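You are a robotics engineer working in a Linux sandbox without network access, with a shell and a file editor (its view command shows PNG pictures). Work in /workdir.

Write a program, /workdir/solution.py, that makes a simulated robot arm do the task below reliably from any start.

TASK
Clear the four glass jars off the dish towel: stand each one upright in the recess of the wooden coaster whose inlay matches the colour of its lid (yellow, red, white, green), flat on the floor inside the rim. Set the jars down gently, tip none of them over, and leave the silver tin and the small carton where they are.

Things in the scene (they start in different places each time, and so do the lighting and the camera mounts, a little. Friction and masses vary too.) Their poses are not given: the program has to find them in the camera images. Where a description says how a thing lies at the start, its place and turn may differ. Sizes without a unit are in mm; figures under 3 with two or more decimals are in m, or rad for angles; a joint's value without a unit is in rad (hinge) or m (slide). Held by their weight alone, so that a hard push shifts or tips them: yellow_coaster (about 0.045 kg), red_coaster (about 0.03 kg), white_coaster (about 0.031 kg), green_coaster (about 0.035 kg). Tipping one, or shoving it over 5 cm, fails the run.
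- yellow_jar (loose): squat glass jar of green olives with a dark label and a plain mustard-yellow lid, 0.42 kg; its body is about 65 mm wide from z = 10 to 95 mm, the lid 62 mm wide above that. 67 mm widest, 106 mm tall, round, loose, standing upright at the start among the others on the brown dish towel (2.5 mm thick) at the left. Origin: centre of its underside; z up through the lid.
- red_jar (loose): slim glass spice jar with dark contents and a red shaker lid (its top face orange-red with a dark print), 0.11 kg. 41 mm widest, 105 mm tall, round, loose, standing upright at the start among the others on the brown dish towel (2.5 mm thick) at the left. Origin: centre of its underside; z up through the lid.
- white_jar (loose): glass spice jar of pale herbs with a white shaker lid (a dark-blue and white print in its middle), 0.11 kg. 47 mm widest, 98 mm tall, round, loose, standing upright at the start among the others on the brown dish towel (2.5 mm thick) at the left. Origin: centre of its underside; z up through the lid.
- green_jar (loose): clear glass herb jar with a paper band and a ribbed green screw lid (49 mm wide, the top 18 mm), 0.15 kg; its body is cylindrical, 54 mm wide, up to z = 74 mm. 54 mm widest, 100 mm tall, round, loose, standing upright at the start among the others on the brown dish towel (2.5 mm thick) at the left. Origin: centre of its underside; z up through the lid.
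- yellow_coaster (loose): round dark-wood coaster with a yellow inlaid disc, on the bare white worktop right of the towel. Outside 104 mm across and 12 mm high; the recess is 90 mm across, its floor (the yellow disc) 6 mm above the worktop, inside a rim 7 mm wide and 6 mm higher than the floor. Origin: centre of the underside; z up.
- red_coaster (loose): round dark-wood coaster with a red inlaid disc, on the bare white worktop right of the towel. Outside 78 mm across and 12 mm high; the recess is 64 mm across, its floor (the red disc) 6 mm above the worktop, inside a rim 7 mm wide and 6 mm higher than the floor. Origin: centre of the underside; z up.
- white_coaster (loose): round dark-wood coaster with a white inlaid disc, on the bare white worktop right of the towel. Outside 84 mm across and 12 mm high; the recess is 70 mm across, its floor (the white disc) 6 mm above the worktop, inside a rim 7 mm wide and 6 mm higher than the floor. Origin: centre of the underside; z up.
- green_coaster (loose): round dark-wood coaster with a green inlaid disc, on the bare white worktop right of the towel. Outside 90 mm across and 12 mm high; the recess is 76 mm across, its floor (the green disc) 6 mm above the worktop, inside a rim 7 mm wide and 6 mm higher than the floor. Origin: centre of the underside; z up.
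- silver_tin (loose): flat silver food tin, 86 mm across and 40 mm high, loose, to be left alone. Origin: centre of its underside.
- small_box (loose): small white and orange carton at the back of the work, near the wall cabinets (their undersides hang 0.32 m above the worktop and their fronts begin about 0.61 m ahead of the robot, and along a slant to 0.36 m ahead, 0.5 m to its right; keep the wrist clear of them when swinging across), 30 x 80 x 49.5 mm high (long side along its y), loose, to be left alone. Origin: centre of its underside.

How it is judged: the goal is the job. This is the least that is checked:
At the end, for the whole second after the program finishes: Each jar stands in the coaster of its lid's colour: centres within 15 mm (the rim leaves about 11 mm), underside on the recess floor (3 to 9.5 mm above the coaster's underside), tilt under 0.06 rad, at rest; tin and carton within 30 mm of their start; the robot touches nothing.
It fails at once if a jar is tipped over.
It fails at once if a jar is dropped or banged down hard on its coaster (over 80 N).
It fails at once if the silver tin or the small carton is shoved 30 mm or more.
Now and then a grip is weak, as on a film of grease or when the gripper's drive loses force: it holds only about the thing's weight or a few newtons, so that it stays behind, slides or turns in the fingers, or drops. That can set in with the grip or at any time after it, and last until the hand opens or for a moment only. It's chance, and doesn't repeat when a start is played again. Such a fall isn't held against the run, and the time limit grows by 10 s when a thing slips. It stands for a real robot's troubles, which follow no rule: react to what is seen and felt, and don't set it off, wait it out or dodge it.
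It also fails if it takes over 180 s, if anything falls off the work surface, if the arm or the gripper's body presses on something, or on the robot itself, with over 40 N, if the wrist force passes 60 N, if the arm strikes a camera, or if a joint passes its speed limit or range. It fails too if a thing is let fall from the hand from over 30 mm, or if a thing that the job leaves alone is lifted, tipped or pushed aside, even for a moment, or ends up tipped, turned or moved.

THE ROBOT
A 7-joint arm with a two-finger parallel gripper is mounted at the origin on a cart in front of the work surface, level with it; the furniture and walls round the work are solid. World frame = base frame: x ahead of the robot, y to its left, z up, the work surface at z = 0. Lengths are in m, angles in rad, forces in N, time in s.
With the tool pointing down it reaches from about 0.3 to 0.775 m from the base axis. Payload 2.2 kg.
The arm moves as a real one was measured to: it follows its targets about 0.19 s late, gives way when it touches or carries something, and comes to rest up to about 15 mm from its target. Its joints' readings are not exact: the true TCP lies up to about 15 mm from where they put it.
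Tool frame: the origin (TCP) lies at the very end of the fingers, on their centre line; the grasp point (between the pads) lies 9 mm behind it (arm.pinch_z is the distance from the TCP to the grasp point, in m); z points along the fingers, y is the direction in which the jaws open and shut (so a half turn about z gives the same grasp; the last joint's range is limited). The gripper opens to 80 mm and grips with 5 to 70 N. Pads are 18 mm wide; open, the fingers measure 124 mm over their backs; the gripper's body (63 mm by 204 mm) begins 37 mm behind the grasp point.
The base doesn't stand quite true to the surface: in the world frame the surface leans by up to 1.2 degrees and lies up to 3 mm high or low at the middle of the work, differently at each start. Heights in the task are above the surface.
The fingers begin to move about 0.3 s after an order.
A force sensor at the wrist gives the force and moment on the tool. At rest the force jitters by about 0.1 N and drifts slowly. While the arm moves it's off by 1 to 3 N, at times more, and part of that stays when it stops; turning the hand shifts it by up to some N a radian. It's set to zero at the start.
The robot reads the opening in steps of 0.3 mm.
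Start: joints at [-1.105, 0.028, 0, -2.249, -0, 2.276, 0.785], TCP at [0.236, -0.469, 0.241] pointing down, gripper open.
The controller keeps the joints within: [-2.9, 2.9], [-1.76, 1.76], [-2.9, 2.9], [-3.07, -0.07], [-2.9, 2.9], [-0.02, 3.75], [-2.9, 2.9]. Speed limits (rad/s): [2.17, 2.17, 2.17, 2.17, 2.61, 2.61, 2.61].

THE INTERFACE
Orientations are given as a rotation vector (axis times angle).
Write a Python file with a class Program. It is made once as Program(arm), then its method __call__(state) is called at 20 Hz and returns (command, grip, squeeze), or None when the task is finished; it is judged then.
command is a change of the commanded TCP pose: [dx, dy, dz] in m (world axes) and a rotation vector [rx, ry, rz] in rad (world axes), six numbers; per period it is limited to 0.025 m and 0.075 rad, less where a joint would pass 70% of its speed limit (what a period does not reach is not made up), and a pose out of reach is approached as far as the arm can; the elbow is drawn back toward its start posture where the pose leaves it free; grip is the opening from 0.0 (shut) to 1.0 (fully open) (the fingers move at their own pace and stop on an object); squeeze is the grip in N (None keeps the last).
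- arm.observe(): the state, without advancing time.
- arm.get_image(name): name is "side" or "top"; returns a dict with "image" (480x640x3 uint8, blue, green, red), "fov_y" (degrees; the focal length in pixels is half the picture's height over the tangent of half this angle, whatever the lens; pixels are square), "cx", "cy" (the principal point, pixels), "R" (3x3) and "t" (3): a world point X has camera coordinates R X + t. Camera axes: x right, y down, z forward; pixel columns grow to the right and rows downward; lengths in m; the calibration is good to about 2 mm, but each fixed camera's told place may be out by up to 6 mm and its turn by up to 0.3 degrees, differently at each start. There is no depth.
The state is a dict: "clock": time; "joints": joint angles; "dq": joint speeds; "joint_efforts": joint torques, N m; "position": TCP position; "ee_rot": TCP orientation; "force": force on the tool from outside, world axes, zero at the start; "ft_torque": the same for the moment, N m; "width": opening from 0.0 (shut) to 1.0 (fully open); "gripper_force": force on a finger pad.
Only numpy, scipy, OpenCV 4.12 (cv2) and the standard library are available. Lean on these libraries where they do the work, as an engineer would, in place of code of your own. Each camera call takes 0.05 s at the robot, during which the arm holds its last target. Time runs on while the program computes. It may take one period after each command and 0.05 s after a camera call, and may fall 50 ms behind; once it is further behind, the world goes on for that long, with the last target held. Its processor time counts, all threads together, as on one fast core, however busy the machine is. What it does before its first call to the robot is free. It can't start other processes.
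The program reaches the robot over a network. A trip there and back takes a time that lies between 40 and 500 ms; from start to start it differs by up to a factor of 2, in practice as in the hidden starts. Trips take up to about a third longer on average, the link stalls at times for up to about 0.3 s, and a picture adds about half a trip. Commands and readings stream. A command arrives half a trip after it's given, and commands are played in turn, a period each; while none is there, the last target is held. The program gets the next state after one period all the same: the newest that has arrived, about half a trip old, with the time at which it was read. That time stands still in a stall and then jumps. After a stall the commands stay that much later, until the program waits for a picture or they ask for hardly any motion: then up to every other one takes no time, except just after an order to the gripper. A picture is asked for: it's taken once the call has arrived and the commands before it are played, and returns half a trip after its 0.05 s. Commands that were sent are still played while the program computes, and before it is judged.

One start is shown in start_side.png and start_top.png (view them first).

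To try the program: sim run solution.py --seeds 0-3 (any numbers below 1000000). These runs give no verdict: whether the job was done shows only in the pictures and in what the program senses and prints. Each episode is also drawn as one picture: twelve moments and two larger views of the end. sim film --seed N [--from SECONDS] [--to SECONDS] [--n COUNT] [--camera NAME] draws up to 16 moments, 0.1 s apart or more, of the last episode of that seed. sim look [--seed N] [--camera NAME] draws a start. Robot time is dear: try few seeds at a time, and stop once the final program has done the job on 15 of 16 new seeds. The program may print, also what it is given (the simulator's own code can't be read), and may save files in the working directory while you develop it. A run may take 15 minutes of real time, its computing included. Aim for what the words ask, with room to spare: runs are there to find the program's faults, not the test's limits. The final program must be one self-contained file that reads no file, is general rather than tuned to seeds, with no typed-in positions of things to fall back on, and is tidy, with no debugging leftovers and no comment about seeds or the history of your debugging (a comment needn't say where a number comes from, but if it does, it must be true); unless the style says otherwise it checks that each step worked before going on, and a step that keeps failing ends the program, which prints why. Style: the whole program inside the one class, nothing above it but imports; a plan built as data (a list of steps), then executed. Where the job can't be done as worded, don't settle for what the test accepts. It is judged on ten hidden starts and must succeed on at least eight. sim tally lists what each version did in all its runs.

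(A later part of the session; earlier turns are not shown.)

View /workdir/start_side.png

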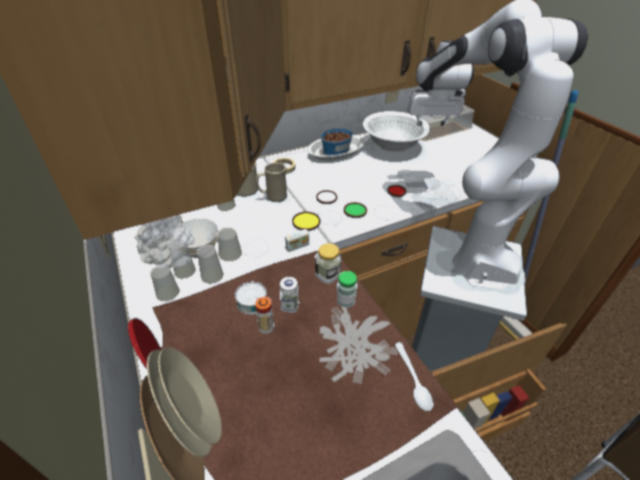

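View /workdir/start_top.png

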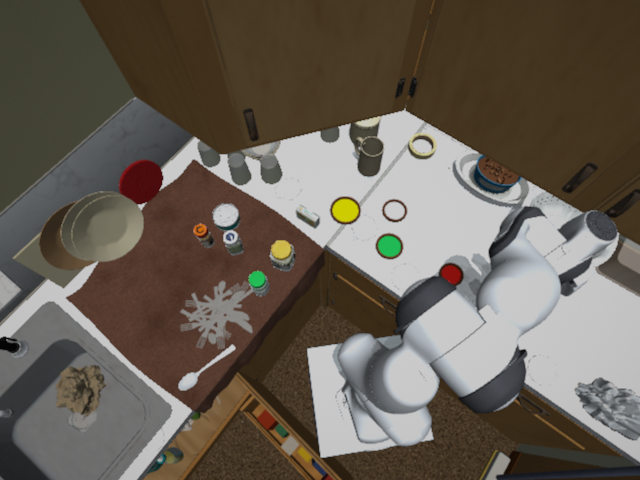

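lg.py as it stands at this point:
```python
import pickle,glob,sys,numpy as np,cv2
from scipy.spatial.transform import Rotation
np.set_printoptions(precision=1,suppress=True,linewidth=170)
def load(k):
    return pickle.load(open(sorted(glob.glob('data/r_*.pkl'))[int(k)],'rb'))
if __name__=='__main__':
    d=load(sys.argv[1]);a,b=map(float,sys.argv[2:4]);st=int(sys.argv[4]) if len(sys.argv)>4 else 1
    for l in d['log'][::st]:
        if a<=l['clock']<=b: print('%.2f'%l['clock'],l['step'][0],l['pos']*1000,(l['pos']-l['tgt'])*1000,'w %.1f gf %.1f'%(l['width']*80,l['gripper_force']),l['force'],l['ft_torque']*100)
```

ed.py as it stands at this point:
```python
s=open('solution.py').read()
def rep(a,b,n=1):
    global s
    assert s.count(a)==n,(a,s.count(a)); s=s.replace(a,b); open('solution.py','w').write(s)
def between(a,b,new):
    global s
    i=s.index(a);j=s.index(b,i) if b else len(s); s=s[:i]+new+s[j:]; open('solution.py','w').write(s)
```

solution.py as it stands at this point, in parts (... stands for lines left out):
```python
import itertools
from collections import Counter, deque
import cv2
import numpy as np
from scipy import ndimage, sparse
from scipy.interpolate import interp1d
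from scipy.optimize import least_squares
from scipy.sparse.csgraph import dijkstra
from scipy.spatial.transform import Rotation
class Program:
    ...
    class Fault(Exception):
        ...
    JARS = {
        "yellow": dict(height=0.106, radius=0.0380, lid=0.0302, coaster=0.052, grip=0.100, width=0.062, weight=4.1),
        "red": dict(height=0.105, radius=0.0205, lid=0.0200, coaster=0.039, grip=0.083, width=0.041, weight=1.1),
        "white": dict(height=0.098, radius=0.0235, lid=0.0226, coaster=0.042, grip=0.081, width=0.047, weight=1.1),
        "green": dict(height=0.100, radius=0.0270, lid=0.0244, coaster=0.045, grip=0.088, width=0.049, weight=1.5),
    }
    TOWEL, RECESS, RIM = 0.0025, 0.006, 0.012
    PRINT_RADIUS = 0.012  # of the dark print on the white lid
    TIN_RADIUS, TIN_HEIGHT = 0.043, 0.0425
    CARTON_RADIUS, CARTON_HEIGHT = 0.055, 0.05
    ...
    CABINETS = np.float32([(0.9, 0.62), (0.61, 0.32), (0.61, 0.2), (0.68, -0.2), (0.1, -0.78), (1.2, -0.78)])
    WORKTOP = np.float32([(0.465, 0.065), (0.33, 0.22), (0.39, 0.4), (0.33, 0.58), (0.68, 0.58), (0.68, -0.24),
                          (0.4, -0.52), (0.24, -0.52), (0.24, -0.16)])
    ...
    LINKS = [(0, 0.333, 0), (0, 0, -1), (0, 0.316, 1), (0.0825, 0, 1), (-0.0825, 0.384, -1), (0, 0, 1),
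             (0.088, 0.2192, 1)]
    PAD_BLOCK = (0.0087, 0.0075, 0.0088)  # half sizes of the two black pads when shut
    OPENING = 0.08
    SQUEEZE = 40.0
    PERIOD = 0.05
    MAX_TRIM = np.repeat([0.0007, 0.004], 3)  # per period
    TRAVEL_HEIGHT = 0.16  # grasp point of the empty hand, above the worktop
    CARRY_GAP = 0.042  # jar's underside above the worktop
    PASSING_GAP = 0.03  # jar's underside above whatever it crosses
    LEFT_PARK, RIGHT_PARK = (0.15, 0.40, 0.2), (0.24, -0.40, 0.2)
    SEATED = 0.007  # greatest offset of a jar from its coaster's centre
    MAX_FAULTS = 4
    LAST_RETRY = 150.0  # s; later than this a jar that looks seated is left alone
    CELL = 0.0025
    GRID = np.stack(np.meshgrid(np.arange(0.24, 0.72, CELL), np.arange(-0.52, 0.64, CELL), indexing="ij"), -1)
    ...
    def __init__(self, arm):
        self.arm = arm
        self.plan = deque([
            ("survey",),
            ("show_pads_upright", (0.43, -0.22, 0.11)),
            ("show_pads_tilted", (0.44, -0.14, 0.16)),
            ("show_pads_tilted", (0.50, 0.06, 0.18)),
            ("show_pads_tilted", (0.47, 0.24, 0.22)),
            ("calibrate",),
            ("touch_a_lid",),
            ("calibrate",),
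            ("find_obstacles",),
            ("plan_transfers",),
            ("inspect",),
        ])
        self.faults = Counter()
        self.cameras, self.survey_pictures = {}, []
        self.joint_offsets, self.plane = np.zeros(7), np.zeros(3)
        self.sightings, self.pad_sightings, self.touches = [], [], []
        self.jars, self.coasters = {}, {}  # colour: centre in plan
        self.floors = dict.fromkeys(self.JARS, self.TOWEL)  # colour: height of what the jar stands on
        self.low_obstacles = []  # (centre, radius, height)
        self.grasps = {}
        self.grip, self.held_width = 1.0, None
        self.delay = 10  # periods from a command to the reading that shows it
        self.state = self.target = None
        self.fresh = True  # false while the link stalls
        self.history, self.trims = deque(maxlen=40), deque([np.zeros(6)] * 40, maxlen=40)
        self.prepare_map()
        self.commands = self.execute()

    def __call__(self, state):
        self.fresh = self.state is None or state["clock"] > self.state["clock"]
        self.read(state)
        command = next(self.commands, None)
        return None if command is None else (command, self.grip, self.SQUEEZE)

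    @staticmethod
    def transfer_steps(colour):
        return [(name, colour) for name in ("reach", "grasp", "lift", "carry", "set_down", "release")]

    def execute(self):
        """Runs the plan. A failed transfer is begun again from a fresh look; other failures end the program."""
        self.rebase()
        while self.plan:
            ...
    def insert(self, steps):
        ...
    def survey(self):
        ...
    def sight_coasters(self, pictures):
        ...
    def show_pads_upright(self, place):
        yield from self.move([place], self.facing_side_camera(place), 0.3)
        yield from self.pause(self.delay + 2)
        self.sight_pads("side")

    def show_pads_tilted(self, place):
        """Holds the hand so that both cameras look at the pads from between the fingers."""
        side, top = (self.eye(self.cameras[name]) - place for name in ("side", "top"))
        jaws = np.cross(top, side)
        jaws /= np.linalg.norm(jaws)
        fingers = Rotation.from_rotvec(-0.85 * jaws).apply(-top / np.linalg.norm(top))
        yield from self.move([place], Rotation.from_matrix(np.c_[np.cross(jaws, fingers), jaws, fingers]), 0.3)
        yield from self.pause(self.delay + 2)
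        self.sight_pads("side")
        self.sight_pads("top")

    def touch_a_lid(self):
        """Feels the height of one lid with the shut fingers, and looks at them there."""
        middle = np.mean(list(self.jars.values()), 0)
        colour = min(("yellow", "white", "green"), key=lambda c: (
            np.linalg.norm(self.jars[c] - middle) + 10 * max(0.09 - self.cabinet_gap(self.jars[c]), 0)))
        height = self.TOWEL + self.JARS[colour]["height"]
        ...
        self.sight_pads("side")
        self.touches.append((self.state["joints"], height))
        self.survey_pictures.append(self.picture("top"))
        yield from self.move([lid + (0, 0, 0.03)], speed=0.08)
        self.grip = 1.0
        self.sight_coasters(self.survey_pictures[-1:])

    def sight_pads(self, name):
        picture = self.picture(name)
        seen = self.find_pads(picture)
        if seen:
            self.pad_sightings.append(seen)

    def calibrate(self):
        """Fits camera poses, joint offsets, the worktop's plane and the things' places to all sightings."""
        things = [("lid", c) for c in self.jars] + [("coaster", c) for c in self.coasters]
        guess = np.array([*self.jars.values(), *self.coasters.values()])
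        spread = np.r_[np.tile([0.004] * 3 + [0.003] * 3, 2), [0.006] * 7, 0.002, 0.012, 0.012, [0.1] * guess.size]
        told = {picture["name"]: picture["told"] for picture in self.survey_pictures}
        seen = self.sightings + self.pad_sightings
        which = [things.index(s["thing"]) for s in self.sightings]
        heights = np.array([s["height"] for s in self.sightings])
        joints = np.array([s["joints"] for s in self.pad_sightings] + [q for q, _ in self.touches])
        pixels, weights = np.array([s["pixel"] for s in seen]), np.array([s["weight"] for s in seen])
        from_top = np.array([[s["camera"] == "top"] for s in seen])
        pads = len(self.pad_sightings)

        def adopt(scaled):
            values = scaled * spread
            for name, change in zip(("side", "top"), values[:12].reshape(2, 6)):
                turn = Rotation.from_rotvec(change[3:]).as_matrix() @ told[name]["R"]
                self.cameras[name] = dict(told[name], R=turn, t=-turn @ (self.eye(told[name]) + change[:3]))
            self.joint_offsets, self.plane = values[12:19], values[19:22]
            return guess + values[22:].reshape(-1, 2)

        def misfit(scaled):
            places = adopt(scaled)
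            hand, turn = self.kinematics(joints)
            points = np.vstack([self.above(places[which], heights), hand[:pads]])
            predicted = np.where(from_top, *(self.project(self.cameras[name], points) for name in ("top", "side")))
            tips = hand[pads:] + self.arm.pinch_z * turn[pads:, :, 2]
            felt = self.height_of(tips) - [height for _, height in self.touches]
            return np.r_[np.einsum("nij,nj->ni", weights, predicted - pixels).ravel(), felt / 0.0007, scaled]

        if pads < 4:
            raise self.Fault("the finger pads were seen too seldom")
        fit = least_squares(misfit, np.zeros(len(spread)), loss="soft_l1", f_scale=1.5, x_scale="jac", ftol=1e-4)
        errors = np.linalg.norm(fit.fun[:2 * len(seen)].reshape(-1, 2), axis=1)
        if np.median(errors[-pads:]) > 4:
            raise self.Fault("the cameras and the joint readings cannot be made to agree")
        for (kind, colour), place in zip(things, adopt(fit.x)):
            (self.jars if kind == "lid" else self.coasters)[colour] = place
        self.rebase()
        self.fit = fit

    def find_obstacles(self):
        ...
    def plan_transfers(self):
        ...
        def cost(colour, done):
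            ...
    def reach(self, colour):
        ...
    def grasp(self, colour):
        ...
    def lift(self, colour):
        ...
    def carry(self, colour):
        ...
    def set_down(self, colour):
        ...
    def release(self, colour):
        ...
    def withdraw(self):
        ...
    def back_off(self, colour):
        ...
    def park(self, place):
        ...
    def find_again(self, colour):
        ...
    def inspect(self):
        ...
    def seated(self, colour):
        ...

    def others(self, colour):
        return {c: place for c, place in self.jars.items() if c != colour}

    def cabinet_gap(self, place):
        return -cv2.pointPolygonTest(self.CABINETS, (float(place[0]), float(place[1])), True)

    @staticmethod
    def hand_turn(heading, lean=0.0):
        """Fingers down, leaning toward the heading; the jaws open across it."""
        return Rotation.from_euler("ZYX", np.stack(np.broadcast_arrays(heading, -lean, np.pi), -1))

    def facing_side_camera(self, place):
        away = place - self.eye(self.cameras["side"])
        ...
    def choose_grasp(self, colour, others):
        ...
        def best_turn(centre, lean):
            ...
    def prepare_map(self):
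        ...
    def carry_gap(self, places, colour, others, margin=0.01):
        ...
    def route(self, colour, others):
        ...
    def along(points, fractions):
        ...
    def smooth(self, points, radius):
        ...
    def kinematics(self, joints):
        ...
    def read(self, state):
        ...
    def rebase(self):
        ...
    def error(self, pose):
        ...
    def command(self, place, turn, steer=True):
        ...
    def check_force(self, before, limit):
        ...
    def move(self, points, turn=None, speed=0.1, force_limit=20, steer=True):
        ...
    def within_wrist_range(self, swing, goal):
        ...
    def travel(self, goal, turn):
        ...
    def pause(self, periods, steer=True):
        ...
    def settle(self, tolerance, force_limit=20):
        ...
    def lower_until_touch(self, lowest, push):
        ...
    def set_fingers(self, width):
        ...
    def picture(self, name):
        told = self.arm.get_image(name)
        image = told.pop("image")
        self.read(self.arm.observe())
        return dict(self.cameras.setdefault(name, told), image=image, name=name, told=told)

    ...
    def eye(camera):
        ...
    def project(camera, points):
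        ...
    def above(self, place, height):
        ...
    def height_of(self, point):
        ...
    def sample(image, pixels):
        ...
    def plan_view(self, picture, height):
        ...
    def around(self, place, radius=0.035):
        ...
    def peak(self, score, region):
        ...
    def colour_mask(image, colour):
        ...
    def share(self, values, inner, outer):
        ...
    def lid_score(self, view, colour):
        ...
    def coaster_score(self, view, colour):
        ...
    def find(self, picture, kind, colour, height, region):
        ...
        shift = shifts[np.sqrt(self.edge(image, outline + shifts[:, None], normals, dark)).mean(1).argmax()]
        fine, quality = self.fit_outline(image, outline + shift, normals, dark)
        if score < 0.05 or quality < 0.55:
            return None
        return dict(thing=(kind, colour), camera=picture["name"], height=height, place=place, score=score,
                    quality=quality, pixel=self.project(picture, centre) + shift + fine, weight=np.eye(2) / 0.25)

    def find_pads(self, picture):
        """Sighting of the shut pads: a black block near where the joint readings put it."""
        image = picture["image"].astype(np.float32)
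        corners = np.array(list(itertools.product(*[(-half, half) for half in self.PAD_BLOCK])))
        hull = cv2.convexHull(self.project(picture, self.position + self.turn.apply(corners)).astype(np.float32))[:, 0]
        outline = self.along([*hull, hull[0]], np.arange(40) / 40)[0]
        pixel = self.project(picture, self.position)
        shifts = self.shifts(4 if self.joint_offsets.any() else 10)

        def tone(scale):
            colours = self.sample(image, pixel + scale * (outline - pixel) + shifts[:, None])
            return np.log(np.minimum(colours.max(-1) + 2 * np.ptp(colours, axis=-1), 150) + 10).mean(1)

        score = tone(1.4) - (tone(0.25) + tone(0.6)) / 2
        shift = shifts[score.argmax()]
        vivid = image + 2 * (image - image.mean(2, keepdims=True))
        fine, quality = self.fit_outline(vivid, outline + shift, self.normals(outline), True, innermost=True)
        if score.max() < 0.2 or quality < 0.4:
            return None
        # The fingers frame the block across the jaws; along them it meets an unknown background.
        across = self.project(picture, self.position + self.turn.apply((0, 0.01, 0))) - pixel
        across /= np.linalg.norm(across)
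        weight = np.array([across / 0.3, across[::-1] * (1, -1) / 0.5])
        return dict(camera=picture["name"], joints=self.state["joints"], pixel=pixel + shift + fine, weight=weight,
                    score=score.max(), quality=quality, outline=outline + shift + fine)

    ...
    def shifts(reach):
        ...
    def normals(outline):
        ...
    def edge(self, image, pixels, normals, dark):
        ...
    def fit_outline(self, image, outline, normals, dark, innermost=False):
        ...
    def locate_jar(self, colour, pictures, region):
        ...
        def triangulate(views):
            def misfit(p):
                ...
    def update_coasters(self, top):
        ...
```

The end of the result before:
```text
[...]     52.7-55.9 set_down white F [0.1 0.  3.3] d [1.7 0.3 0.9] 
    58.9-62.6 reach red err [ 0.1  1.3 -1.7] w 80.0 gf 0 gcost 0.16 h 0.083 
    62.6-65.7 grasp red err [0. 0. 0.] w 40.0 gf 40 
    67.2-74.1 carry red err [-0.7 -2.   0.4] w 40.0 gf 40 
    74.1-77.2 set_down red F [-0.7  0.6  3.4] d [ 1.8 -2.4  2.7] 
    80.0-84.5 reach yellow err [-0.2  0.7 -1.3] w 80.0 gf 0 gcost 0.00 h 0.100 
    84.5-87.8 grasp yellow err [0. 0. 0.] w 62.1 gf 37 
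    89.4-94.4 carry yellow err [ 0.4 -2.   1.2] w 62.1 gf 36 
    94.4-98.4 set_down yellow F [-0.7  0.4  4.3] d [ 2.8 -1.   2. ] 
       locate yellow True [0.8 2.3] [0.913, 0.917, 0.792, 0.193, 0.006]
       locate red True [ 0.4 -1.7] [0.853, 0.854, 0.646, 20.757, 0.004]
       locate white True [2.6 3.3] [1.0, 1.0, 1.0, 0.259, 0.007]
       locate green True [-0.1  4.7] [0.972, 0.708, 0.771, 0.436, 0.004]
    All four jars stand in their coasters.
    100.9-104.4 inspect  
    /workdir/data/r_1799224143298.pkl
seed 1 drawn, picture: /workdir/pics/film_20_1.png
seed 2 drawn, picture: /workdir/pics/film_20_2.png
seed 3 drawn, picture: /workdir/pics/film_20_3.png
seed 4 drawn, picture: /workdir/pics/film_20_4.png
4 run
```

```bash
cd /workdir; python3 lg.py -1 88 91.5 2; cat > rp.py <<'E'
from lg import *
import itertools,solution,sys
class Arm: pinch_z=.0088
def replay(d,P):
    p=P(Arm());pics=d['pics'];p.survey_pictures=pics[:2];p.cameras={q['name']:q['told'] for q in pics[:2]}
    p.jars=dict(); p.sightings=[]
    for c,j in p.JARS.items():
        l=p.find(pics[0],'lid',c,p.TOWEL+j['height'],p.GRID[...,1]>.05);p.jars[c]=l['place']
        p.sightings+=filter(None,[l,p.find(pics[1],'lid',c,p.TOWEL+j['height'],p.around(l['place']))])
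    p.sight_coasters(pics[:2])
    def pad(q):
        p.read(q['st']);s=p.find_pads(dict(q,**p.cameras[q['name']]))
        if s: p.pad_sightings.append(dict(s,pic=q))
    for q in pics[2:]:
        if q['step'][0]=='survey': pad(q)
    p.calibrate();T=[q for q in pics if q['step'][0]=='touch_a_lid']
    for q in T[:-1]: pad(q)
    p.touches=d['touches'];p.sight_coasters([dict(T[-1],**p.cameras['top'])]);p.calibrate()
    fin=[dict(q,**p.cameras[q['name']]) for q in pics[-2:]];E=[];J0=dict(p.jars)
    last={s:list(g)[-1] for s,g in itertools.groupby(d['log'],lambda l:l['step'])}
    first={s:list(g)[0] for s,g in itertools.groupby(d['log'],lambda l:l['step'])}
    for c in p.JARS:
        if ('release',c) in first and pics[-1]['step'][0]=='inspect' and p.locate_jar(c,fin,p.around(p.coasters[c])):
            p.read(first['lift',c]);h0=p.height_of(p.position)-.0025;o=(J0[c]-p.position[:2])@p.turn.apply([1,0,0])[:2]
            p.read(first['release',c]);R=p.turn.as_matrix();e=p.jars[c]-p.position[:2]
            E.append([e@R[:2,0]-o,e@R[:2,1],p.height_of(p.position)-.006-h0])
    n=len(p.sightings);r=p.fit.fun[2*n:2*n+2*len(p.pad_sightings)].reshape(-1,2)
    return p,np.array(E).reshape(-1,3)*1000,r
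def test(P,ks,v=False):
    EE=[];RR=[]
    for k in ks:
        p,E,r=replay(load(k),P);EE.append(E);RR.append(r)
        if v: print(E.T,r.T,sep='\n')
    E=np.vstack(EE);R=np.vstack(RR);f=lambda a:np.array2string(a,precision=2)
    print('n',len(R),'mean',f(E.mean(0)),'rms',f(np.sqrt((E**2).mean(0))),'max',f(abs(E).max(0)),'pad rms',f(np.sqrt((R**2).mean(0))))
if __name__=='__main__':
    test(solution.Program,[0,2,3,4,5],True)
E
python3 rp.py
```

```text
88.11 grasp [502.7 276.2  85.3] [-0.3 -0.2 -1.2] w 41.2 gf 0.1 [-0.2 -0.2  0. ] [-3.1  0.5  1.1]
88.21 grasp [502.7 276.2  85.3] [-0.3 -0.1 -1.2] w 40.0 gf 39.9 [-0.3 -0.1 -0.1] [-0.7  0.5  0.4]
88.28 lift [502.7 276.2  85.3] [ 0.  0. -0.] w 40.0 gf 39.9 [-0.4 -0.1 -0. ] [-1.4  2.5  0.7]
88.35 lift [502.7 276.3  85.3] [ 0.   0.  -0.9] w 40.0 gf 39.9 [-0.3  0.1  0. ] [-1.6  3.6 -0.2]
88.47 lift [502.7 276.3  85.3] [ 0.   0.  -3.7] w 40.0 gf 39.9 [-0.5  0.1  0.4] [-3.5  4.4 -0. ]
88.61 lift [502.7 276.3  85.3] [ 0.1  0.  -8.9] w 40.0 gf 39.9 [-0.5 -0.1  0.8] [-3.6  6.8  0.1]
88.72 lift [502.7 276.3  85.3] [  0.1   0.  -15.4] w 40.0 gf 39.9 [-0.6 -0.1  0.9] [-4.7  7.5  0.7]
88.78 lift [502.7 276.3  85.3] [  0.1   0.  -22.3] w 40.0 gf 39.9 [-0.5 -0.2  0.9] [-4.2  7.5  0.9]
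88.91 lift [502.8 276.3  85.3] [  0.1   0.1 -29.2] w 40.0 gf 39.9 [-0.7 -0.2  1.2] [-6.2  8.8  0. ]
89.00 lift [502.8 276.3  85.3] [  0.1   0.1 -36. ] w 40.0 gf 39.9 [-0.5  0.   0.6] [-4.9  8.5 -0.2]
89.12 lift [502.9 276.4  85.4] [  0.2   0.2 -41.9] w 40.0 gf 39.9 [-0.4  0.1 -1.6] [-0.9  1.9  0. ]
89.22 lift [503.3 276.8  85.9] [  0.6   0.6 -45.4] w 40.0 gf 39.9 [-0.6 -0.2 -1.4] [-1.8  3.8 -0.8]
89.32 lift [504.6 277.6  88.5] [  1.9   1.4 -44.6] w 40.0 gf 39.9 [-0.4 -0.2 -1.6] [-2.3  3.3  0.1]
89.38 lift [505.6 278.2  91.1] [  2.9   1.9 -42.2] w 40.0 gf 39.9 [-0.4 -0.3 -1.6] [-2.8  5.5  0.1]
89.49 lift [507.8 279.3  98.3] [  5.1   3.1 -35.1] w 40.0 gf 39.9 [ 0.3  0.2 -1.3] [-1.   2.9  1.4]
89.61 lift [508.7 279.8 106.5] [  6.    3.5 -26.8] w 40.0 gf 39.9 [-0.   0.  -1.2] [-3.1  5.1  0.8]
89.72 lift [509.  279.9 114.2] [  6.4   3.7 -19.1] w 40.0 gf 39.9 [-0.1  0.3 -1.7] [-2.   6.1  0.3]
89.78 lift [509.2 280.  118.3] [  6.5   3.8 -15. ] w 40.0 gf 39.9 [-0.3  0.3 -1.1] [-2.4  5.7  0.5]
89.92 carry [509.2 280.  123.8] [ 6.5  3.8 -9.4] w 40.0 gf 39.9 [-0.3  0.2 -0.8] [-2.6  5.5  0.3]
90.02 carry [509.  279.9 125.2] [ 6.3  3.7 -5.9] w 40.0 gf 39.9 [-0.4  0.2 -1.1] [-2.3  5.7  0.9]
90.12 carry [508.9 279.8 125.3] [5.9 3.5 1. ] w 40.0 gf 39.9 [-0.3  0.  -1.5] [-4.2  5.7  0.3]
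90.19 carry [508.8 279.8 125.2] [ 7.6 15.8  1.3] w 40.0 gf 39.9 [-0.4  0.3 -1.2] [-3.1  5.8  0.2]
90.31 carry [508.8 279.7 125.2] [ 8.6 31.9  1.4] w 40.0 gf 39.9 [-0.4  0.  -1.4] [-2.2  5.8  1.4]
90.40 carry [508.7 279.6 125.1] [ 8.7 48.8  1.3] w 40.2 gf 22.4 [-0.3  0.3 -1.2] [2.6 5.7 1.1]
90.50 carry [508.  279.2 124.8] [ 8.  65.2  1. ] w 40.7 gf 9.0 [-0.3 -0.  -0.8] [-2.3  4.7  0.5]
90.61 carry [507.3 278.5 124.2] [ 7.3 81.5  0.5] w 38.0 gf 0.0 [-0.   0.2  0.3] [2.  2.5 0.8]
90.68 back_off [506.6 276.7 123. ] [ 6.6 79.8 -0.7] w 23.1 gf 0.0 [-0.4  0.2  0. ] [8.3 3.8 0.8]
90.81 back_off [505.4 266.2 119.5] [ 5.4 69.2 -4.3] w 2.8 gf 0.0 [-0.2  0.8 -0. ] [8.5 2.3 1.8]
90.92 back_off [504.7 250.1 117.4] [ 4.7 53.1 -6.3] w 0.5 gf 0.0 [-0.1  0.8 -0.5] [4.9 1.6 0.2]
90.98 back_off [504.6 238.5 117.1] [ 4.6 41.5 -6.7] w 0.5 gf 0.0 [-0.9  0.6 -0.1] [3.5 0.9 0. ]
91.12 back_off [504.9 214.1 117.8] [ 4.9 17.1 -5.9] w 0.5 gf 0.0 [ 0.2 -0.6 -0.5] [-4.  -1.2  0.1]
91.22 back_off [504.7 199.3 119. ] [ 4.7  2.3 -5.5] w 0.5 gf 0.0 [ 0.3 -1.7 -0.2] [-13.1  -1.6  -1.1]
91.33 back_off [503.6 194.8 120.1] [ 3.6 -2.2 -7.2] w 0.5 gf 0.0 [-0.5 -0.9  0.1] [-5.8 -0.9 -1.1]
91.41 back_off [502.6 194.7 120.7] [  2.6  -2.3 -11.5] w 0.5 gf 0.0 [-0.4  0.1 -0.2] [ 1.5  0.4 -0.4]
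91.48 back_off [502.2 194.9 121. ] [  2.2  -2.  -17.6] w 0.5 gf 0.0 [-0.3  0.1 -0.1] [ 1.9  0.4 -0. ]
[[ 3.7 -2.8  3.   0.3]
 [-2.3  0.6 -0.9 -1.5]
 [-0.  -0.6  0.3 -0.1]]
[[ 1.2 -0.1 -0.2 -0.9  0.7  1.1  0.6 -0.7 -1.2]
 [ 0.3  0.3 -0.6 -0.1  0.4  0.5 -1.4  1.6  0.5]]
[[-2.1 -1.3  0.7 -4.4]
 [-2.7  0.5 -3.  -3.8]
 [ 2.   2.7  0.9  1.3]]
[[-0.3  0.6  0.3 -0.4  0.3  0.7  0.2 -1.9 -0.2]
 [ 0.8  0.7  0.2  0.  -1.3  1.  -1.2  1.6  0.7]]
[[-2.3 -2.7  1.   1.1]
 [-5.1  0.7 -4.2 -2.2]
 [-0.5 -0.7 -0.6  0.4]]
[[-1.5 -0.2  1.5 -0.2  0.9 -0.3  0.  -0.4  0.2]
 [ 0.4  0.5  1.   0.8  0.4 -1.2 -1.8 -0.6  1.3]]
[[ 0.5 -1.  -4.  -2.6]
 [-3.1  0.5 -3.1 -3.9]
 [-0.7 -3.4 -0.9 -0.7]]
[[ -0.4 -17.1   2.6   1.9 -26.7   1.2  -0.2  -0. ]
 [ -0.7   8.8   0.6  -0.1  -0.1  -1.2   2.3  -1.3]]
[[ 2.2  5.1 -0.6 -2. ]
 [-2.8 -2.9 -3.2 -2.5]
 [-1.6 -1.2 -0.9 -1.2]]
[[-3.   0.2  1.9 -0.4  0.7  0.5 -0.7 -0.6  0.2]
 [-0.4  0.4  1.1  0.3 -0.4  0.3 -1.   0.7  0. ]]
n 44 mean [-0.41 -2.25 -0.28] rms [2.55 2.81 1.33] max [5.06 5.09 3.41] pad rms [4.88 1.61]
```

```bash
cd /workdir; cat > pv.py <<'E'
from rp import *
def view(P,ks):
  rows=[]
  for k in ks:
    p,E,r=replay(load(k),P);T=[]
    for s in p.pad_sightings:
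        q=s['pic'];c=p.project(p.cameras[q['name']],p.kinematics(s['joints'])[0][0])
        im=cv2.resize(cv2.getRectSubPix(q['image'],(25,25),tuple(c)),None,fx=8,fy=8,interpolation=cv2.INTER_CUBIC)
        for u in (s['outline']-c)*8+99.5: cv2.circle(im,tuple(np.round(u).astype(int)),1,(255,0,255),-1)
        cv2.circle(im,(100,100),2,(0,255,0),-1)
        cv2.putText(im,'%.2f %.2f'%(s['score'],s['quality']),(2,12),0,.45,(0,0,255));T.append(im)
    rows.append(np.hstack(T+[T[0]*0]*(9-len(T))))
  cv2.imwrite('o1.png',np.vstack(rows))
if __name__=='__main__': view(solution.Program,[int(a) for a in sys.argv[1:]])
E
python3 pv.py 0 2 3 4 5
```

View /workdir/o1.png

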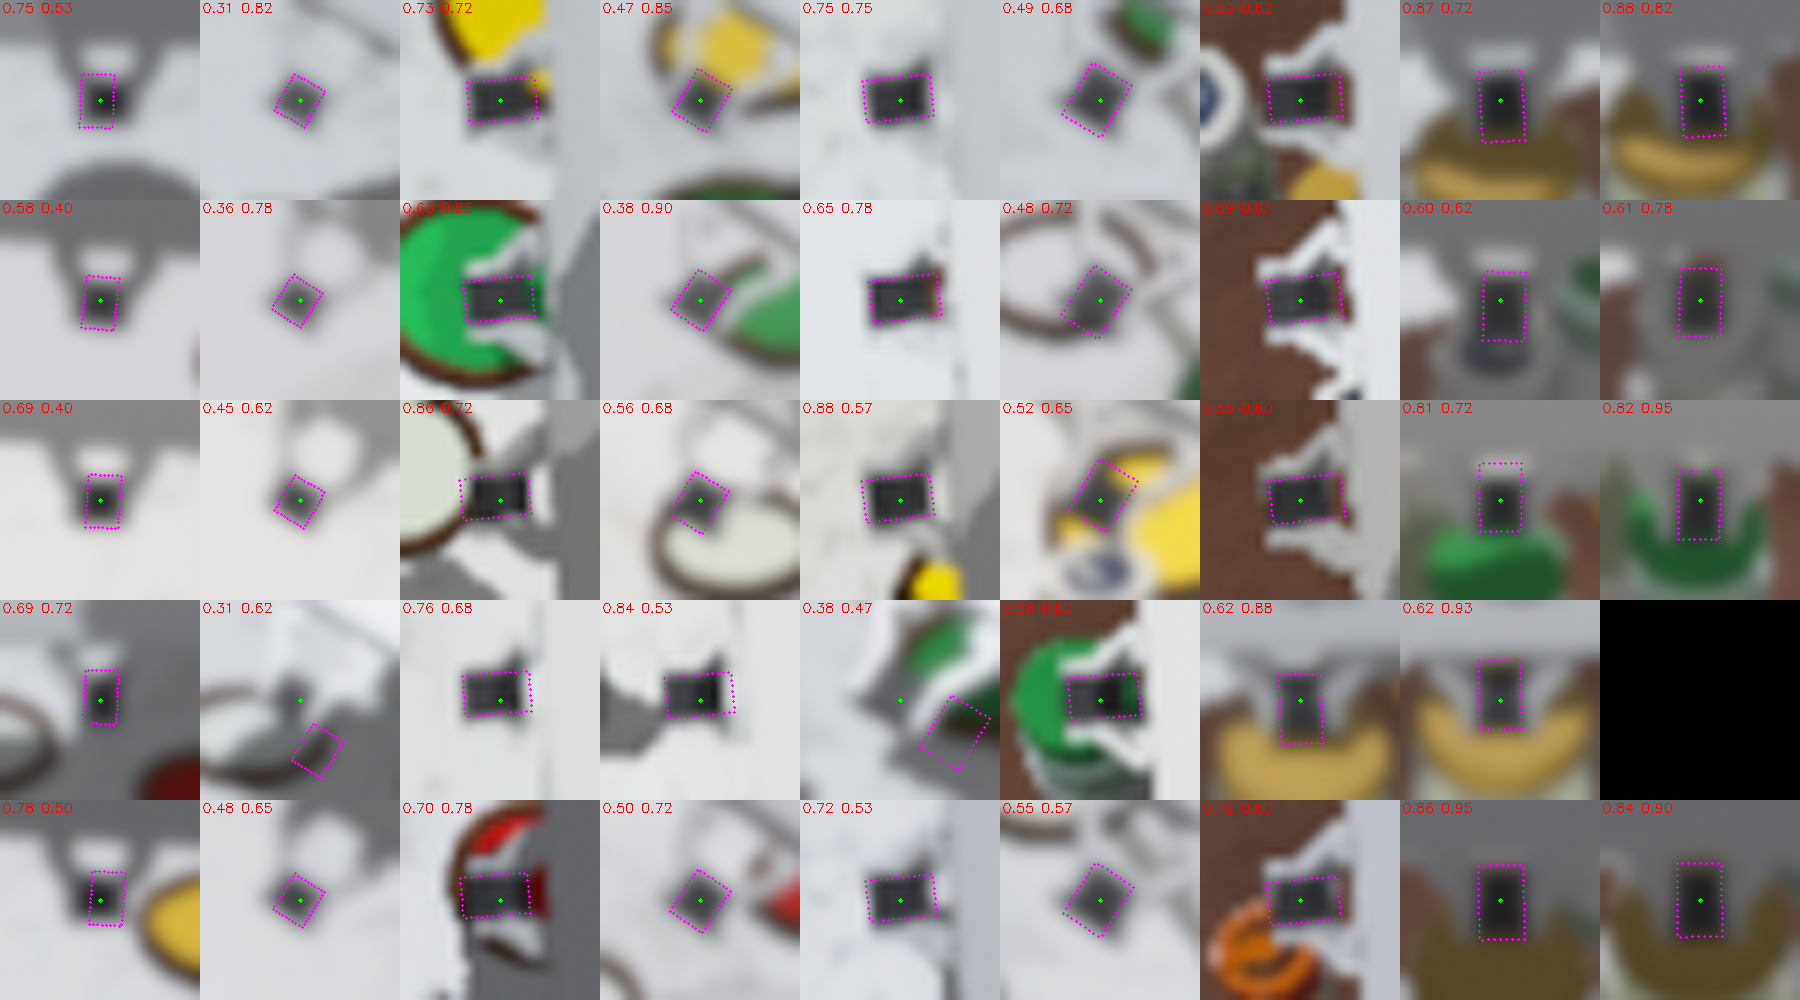

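```bash
cd /workdir; python3 - <<'E'
from ed import *
between('    def find_pads','    @staticmethod\n    def shifts','''    def find_pads(self, pictures):
        """Sightings of the shut pads, a black block, in pictures from one camera.

        The block lies about equally far from its predicted pixel in all of them, which tells it from other dark spots.
        """
        corners = np.array(list(itertools.product(*[(-half, half) for half in self.PAD_BLOCK])))
        shifts = self.shifts(12)
        side = int(np.sqrt(len(shifts)))
        models = []
        for picture in pictures:
            camera, image = self.cameras[picture["name"]], picture["image"].astype(np.float32)
            (centre,), (turn,) = self.kinematics(picture["joints"])
            hull = cv2.convexHull(self.project(camera, centre + corners @ turn.T).astype(np.float32))[:, 0]
            outline = self.along([*hull, hull[0]], np.arange(40) / 40)[0]
            pixel = self.project(camera, centre)
            colours = np.stack([self.sample(image, pixel + scale * (outline - pixel) + shifts[:, None])
                                for scale in (1.4, 0.6, 0.25)])
            tones = np.log(np.minimum(colours.max(-1) + 2 * np.ptp(colours, axis=-1), 150) + 10).mean(-1)
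            across = self.project(camera, centre + 0.01 * turn[:, 1]) - pixel
            models.append((image, pixel, outline, across / np.linalg.norm(across), tones[0] - tones[1:].mean(0)))
        votes = sum(ndimage.maximum_filter(score.reshape(side, side), 5) + 0.3 * score.reshape(side, side)
                    for *_, score in models)
        agreed = np.linalg.norm(shifts - shifts[votes.argmax()], axis=1) <= 2.5

        sightings = []
        for picture, (image, pixel, outline, across, score) in zip(pictures, models):
            best = np.where(agreed, score, -np.inf).argmax()
            vivid = image + 2 * (image - image.mean(2, keepdims=True))
            fine, quality = self.fit_outline(vivid, outline + shifts[best], self.normals(outline), True, innermost=True)
            if score[best] > 0.15 and quality > 0.35:
                # The fingers frame the block across the jaws; along them it meets an unknown background.
                weight = np.array([across / 0.3, across[::-1] * (1, -1) / 0.5])
                sightings.append(dict(camera=picture["name"], joints=picture["joints"], weight=weight,
                                      pixel=pixel + shifts[best] + fine))
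                sightings[-1].update(score=score[best], quality=quality, outline=outline + shifts[best] + fine, pic=picture)
        return sightings

''')
between('    def sight_pads','    def calibrate','')
s=open('solution.py').read()
rep('''        self.sight_pads("side")
        self.sight_pads("top")''','''        self.pad_pictures += [self.picture("side"), self.picture("top")]''')
rep('''self.sight_pads("side")''','''self.pad_pictures.append(self.picture("side"))''',3)
rep("self.cameras, self.survey_pictures = {}, []","self.cameras, self.survey_pictures, self.pad_pictures = {}, [], []")
rep("name=name, told=told)","name=name, told=told,\n                    joints=self.state[\"joints\"])")
rep('''        things = [("lid", c)''','''        self.pad_sightings = [sighting for name in ("side", "top")
                              for sighting in self.find_pads([p for p in self.pad_pictures if p["name"] == name])]
        things = [("lid", c)''')
r=open('rp.py').read()
i=r.index("        p.read(q['st']);s=");j=r.index("    for q in pics[2:]")
r=r[:i]+"        p.pad_pictures.append(dict(q,joints=q['st']['joints']));p.read(q['st'])\n"+r[j:]
r=r.replace("RR.append(r)","RR.append(r);test.q+=[s['quality'] for s in p.pad_sightings]").replace("EE=[];","EE=[];test.q=[];").replace("'pad rms'","'q %.2f'%np.mean(test.q),'pad rms'")
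open('rp.py','w').write(r)
E
cat > t6.py <<'E'
from rp import *
for b in [(.0087,.0075,.0088),(.008,.0075,.008),(.0073,.0075,.0073),(.0066,.0075,.0066),(.0087,.0075,.007),(.007,.0075,.0088),(.0075,.0068,.0075),(.0075,.0082,.0075)]:
    class P(solution.Program): PAD_BLOCK=b
    print(b,end=' ');test(P,[0,2,3,4,5])
E
python3 t6.py
```

```text
(0.0087, 0.0075, 0.0088) n 44 mean [-0.36 -2.61  0.2 ] rms [2.7  3.06 1.19] max [5.15 5.26 3.09] q 0.74 pad rms [1.2  0.91]
(0.008, 0.0075, 0.008) n 45 mean [ 0.02 -1.84  0.14] rms [2.8  2.42 1.15] max [5.72 4.14 2.89] q 0.80 pad rms [1.27 0.76]
(0.0073, 0.0075, 0.0073) n 45 mean [ 0.33 -2.03  0.25] rms [2.53 2.55 1.11] max [5.53 4.28 2.79] q 0.83 pad rms [0.97 0.73]
(0.0066, 0.0075, 0.0066) n 45 mean [ 0.18 -1.85  0.06] rms [2.62 2.38 1.09] max [5.7  4.29 2.34] q 0.83 pad rms [0.96 0.74]
(0.0087, 0.0075, 0.007) n 45 mean [ 0.21 -1.89  0.18] rms [2.3  2.41 1.09] max [4.41 4.36 2.82] q 0.83 pad rms [1.13 0.69]
(0.007, 0.0075, 0.0088) n 45 mean [ 0.07 -2.05  0.03] rms [2.88 2.57 1.22] max [5.87 3.95 2.84] q 0.78 pad rms [1.17 0.63]
(0.0075, 0.0068, 0.0075) n 45 mean [ 0.14 -2.07  0.09] rms [2.61 2.54 1.21] max [5.59 4.12 2.88] q 0.80 pad rms [1.24 0.63]
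(0.0075, 0.0082, 0.0075) n 45 mean [ 0.07 -1.87  0.16] rms [2.69 2.42 1.13] max [5.48 3.95 2.66] q 0.83 pad rms [0.9  0.81]
```

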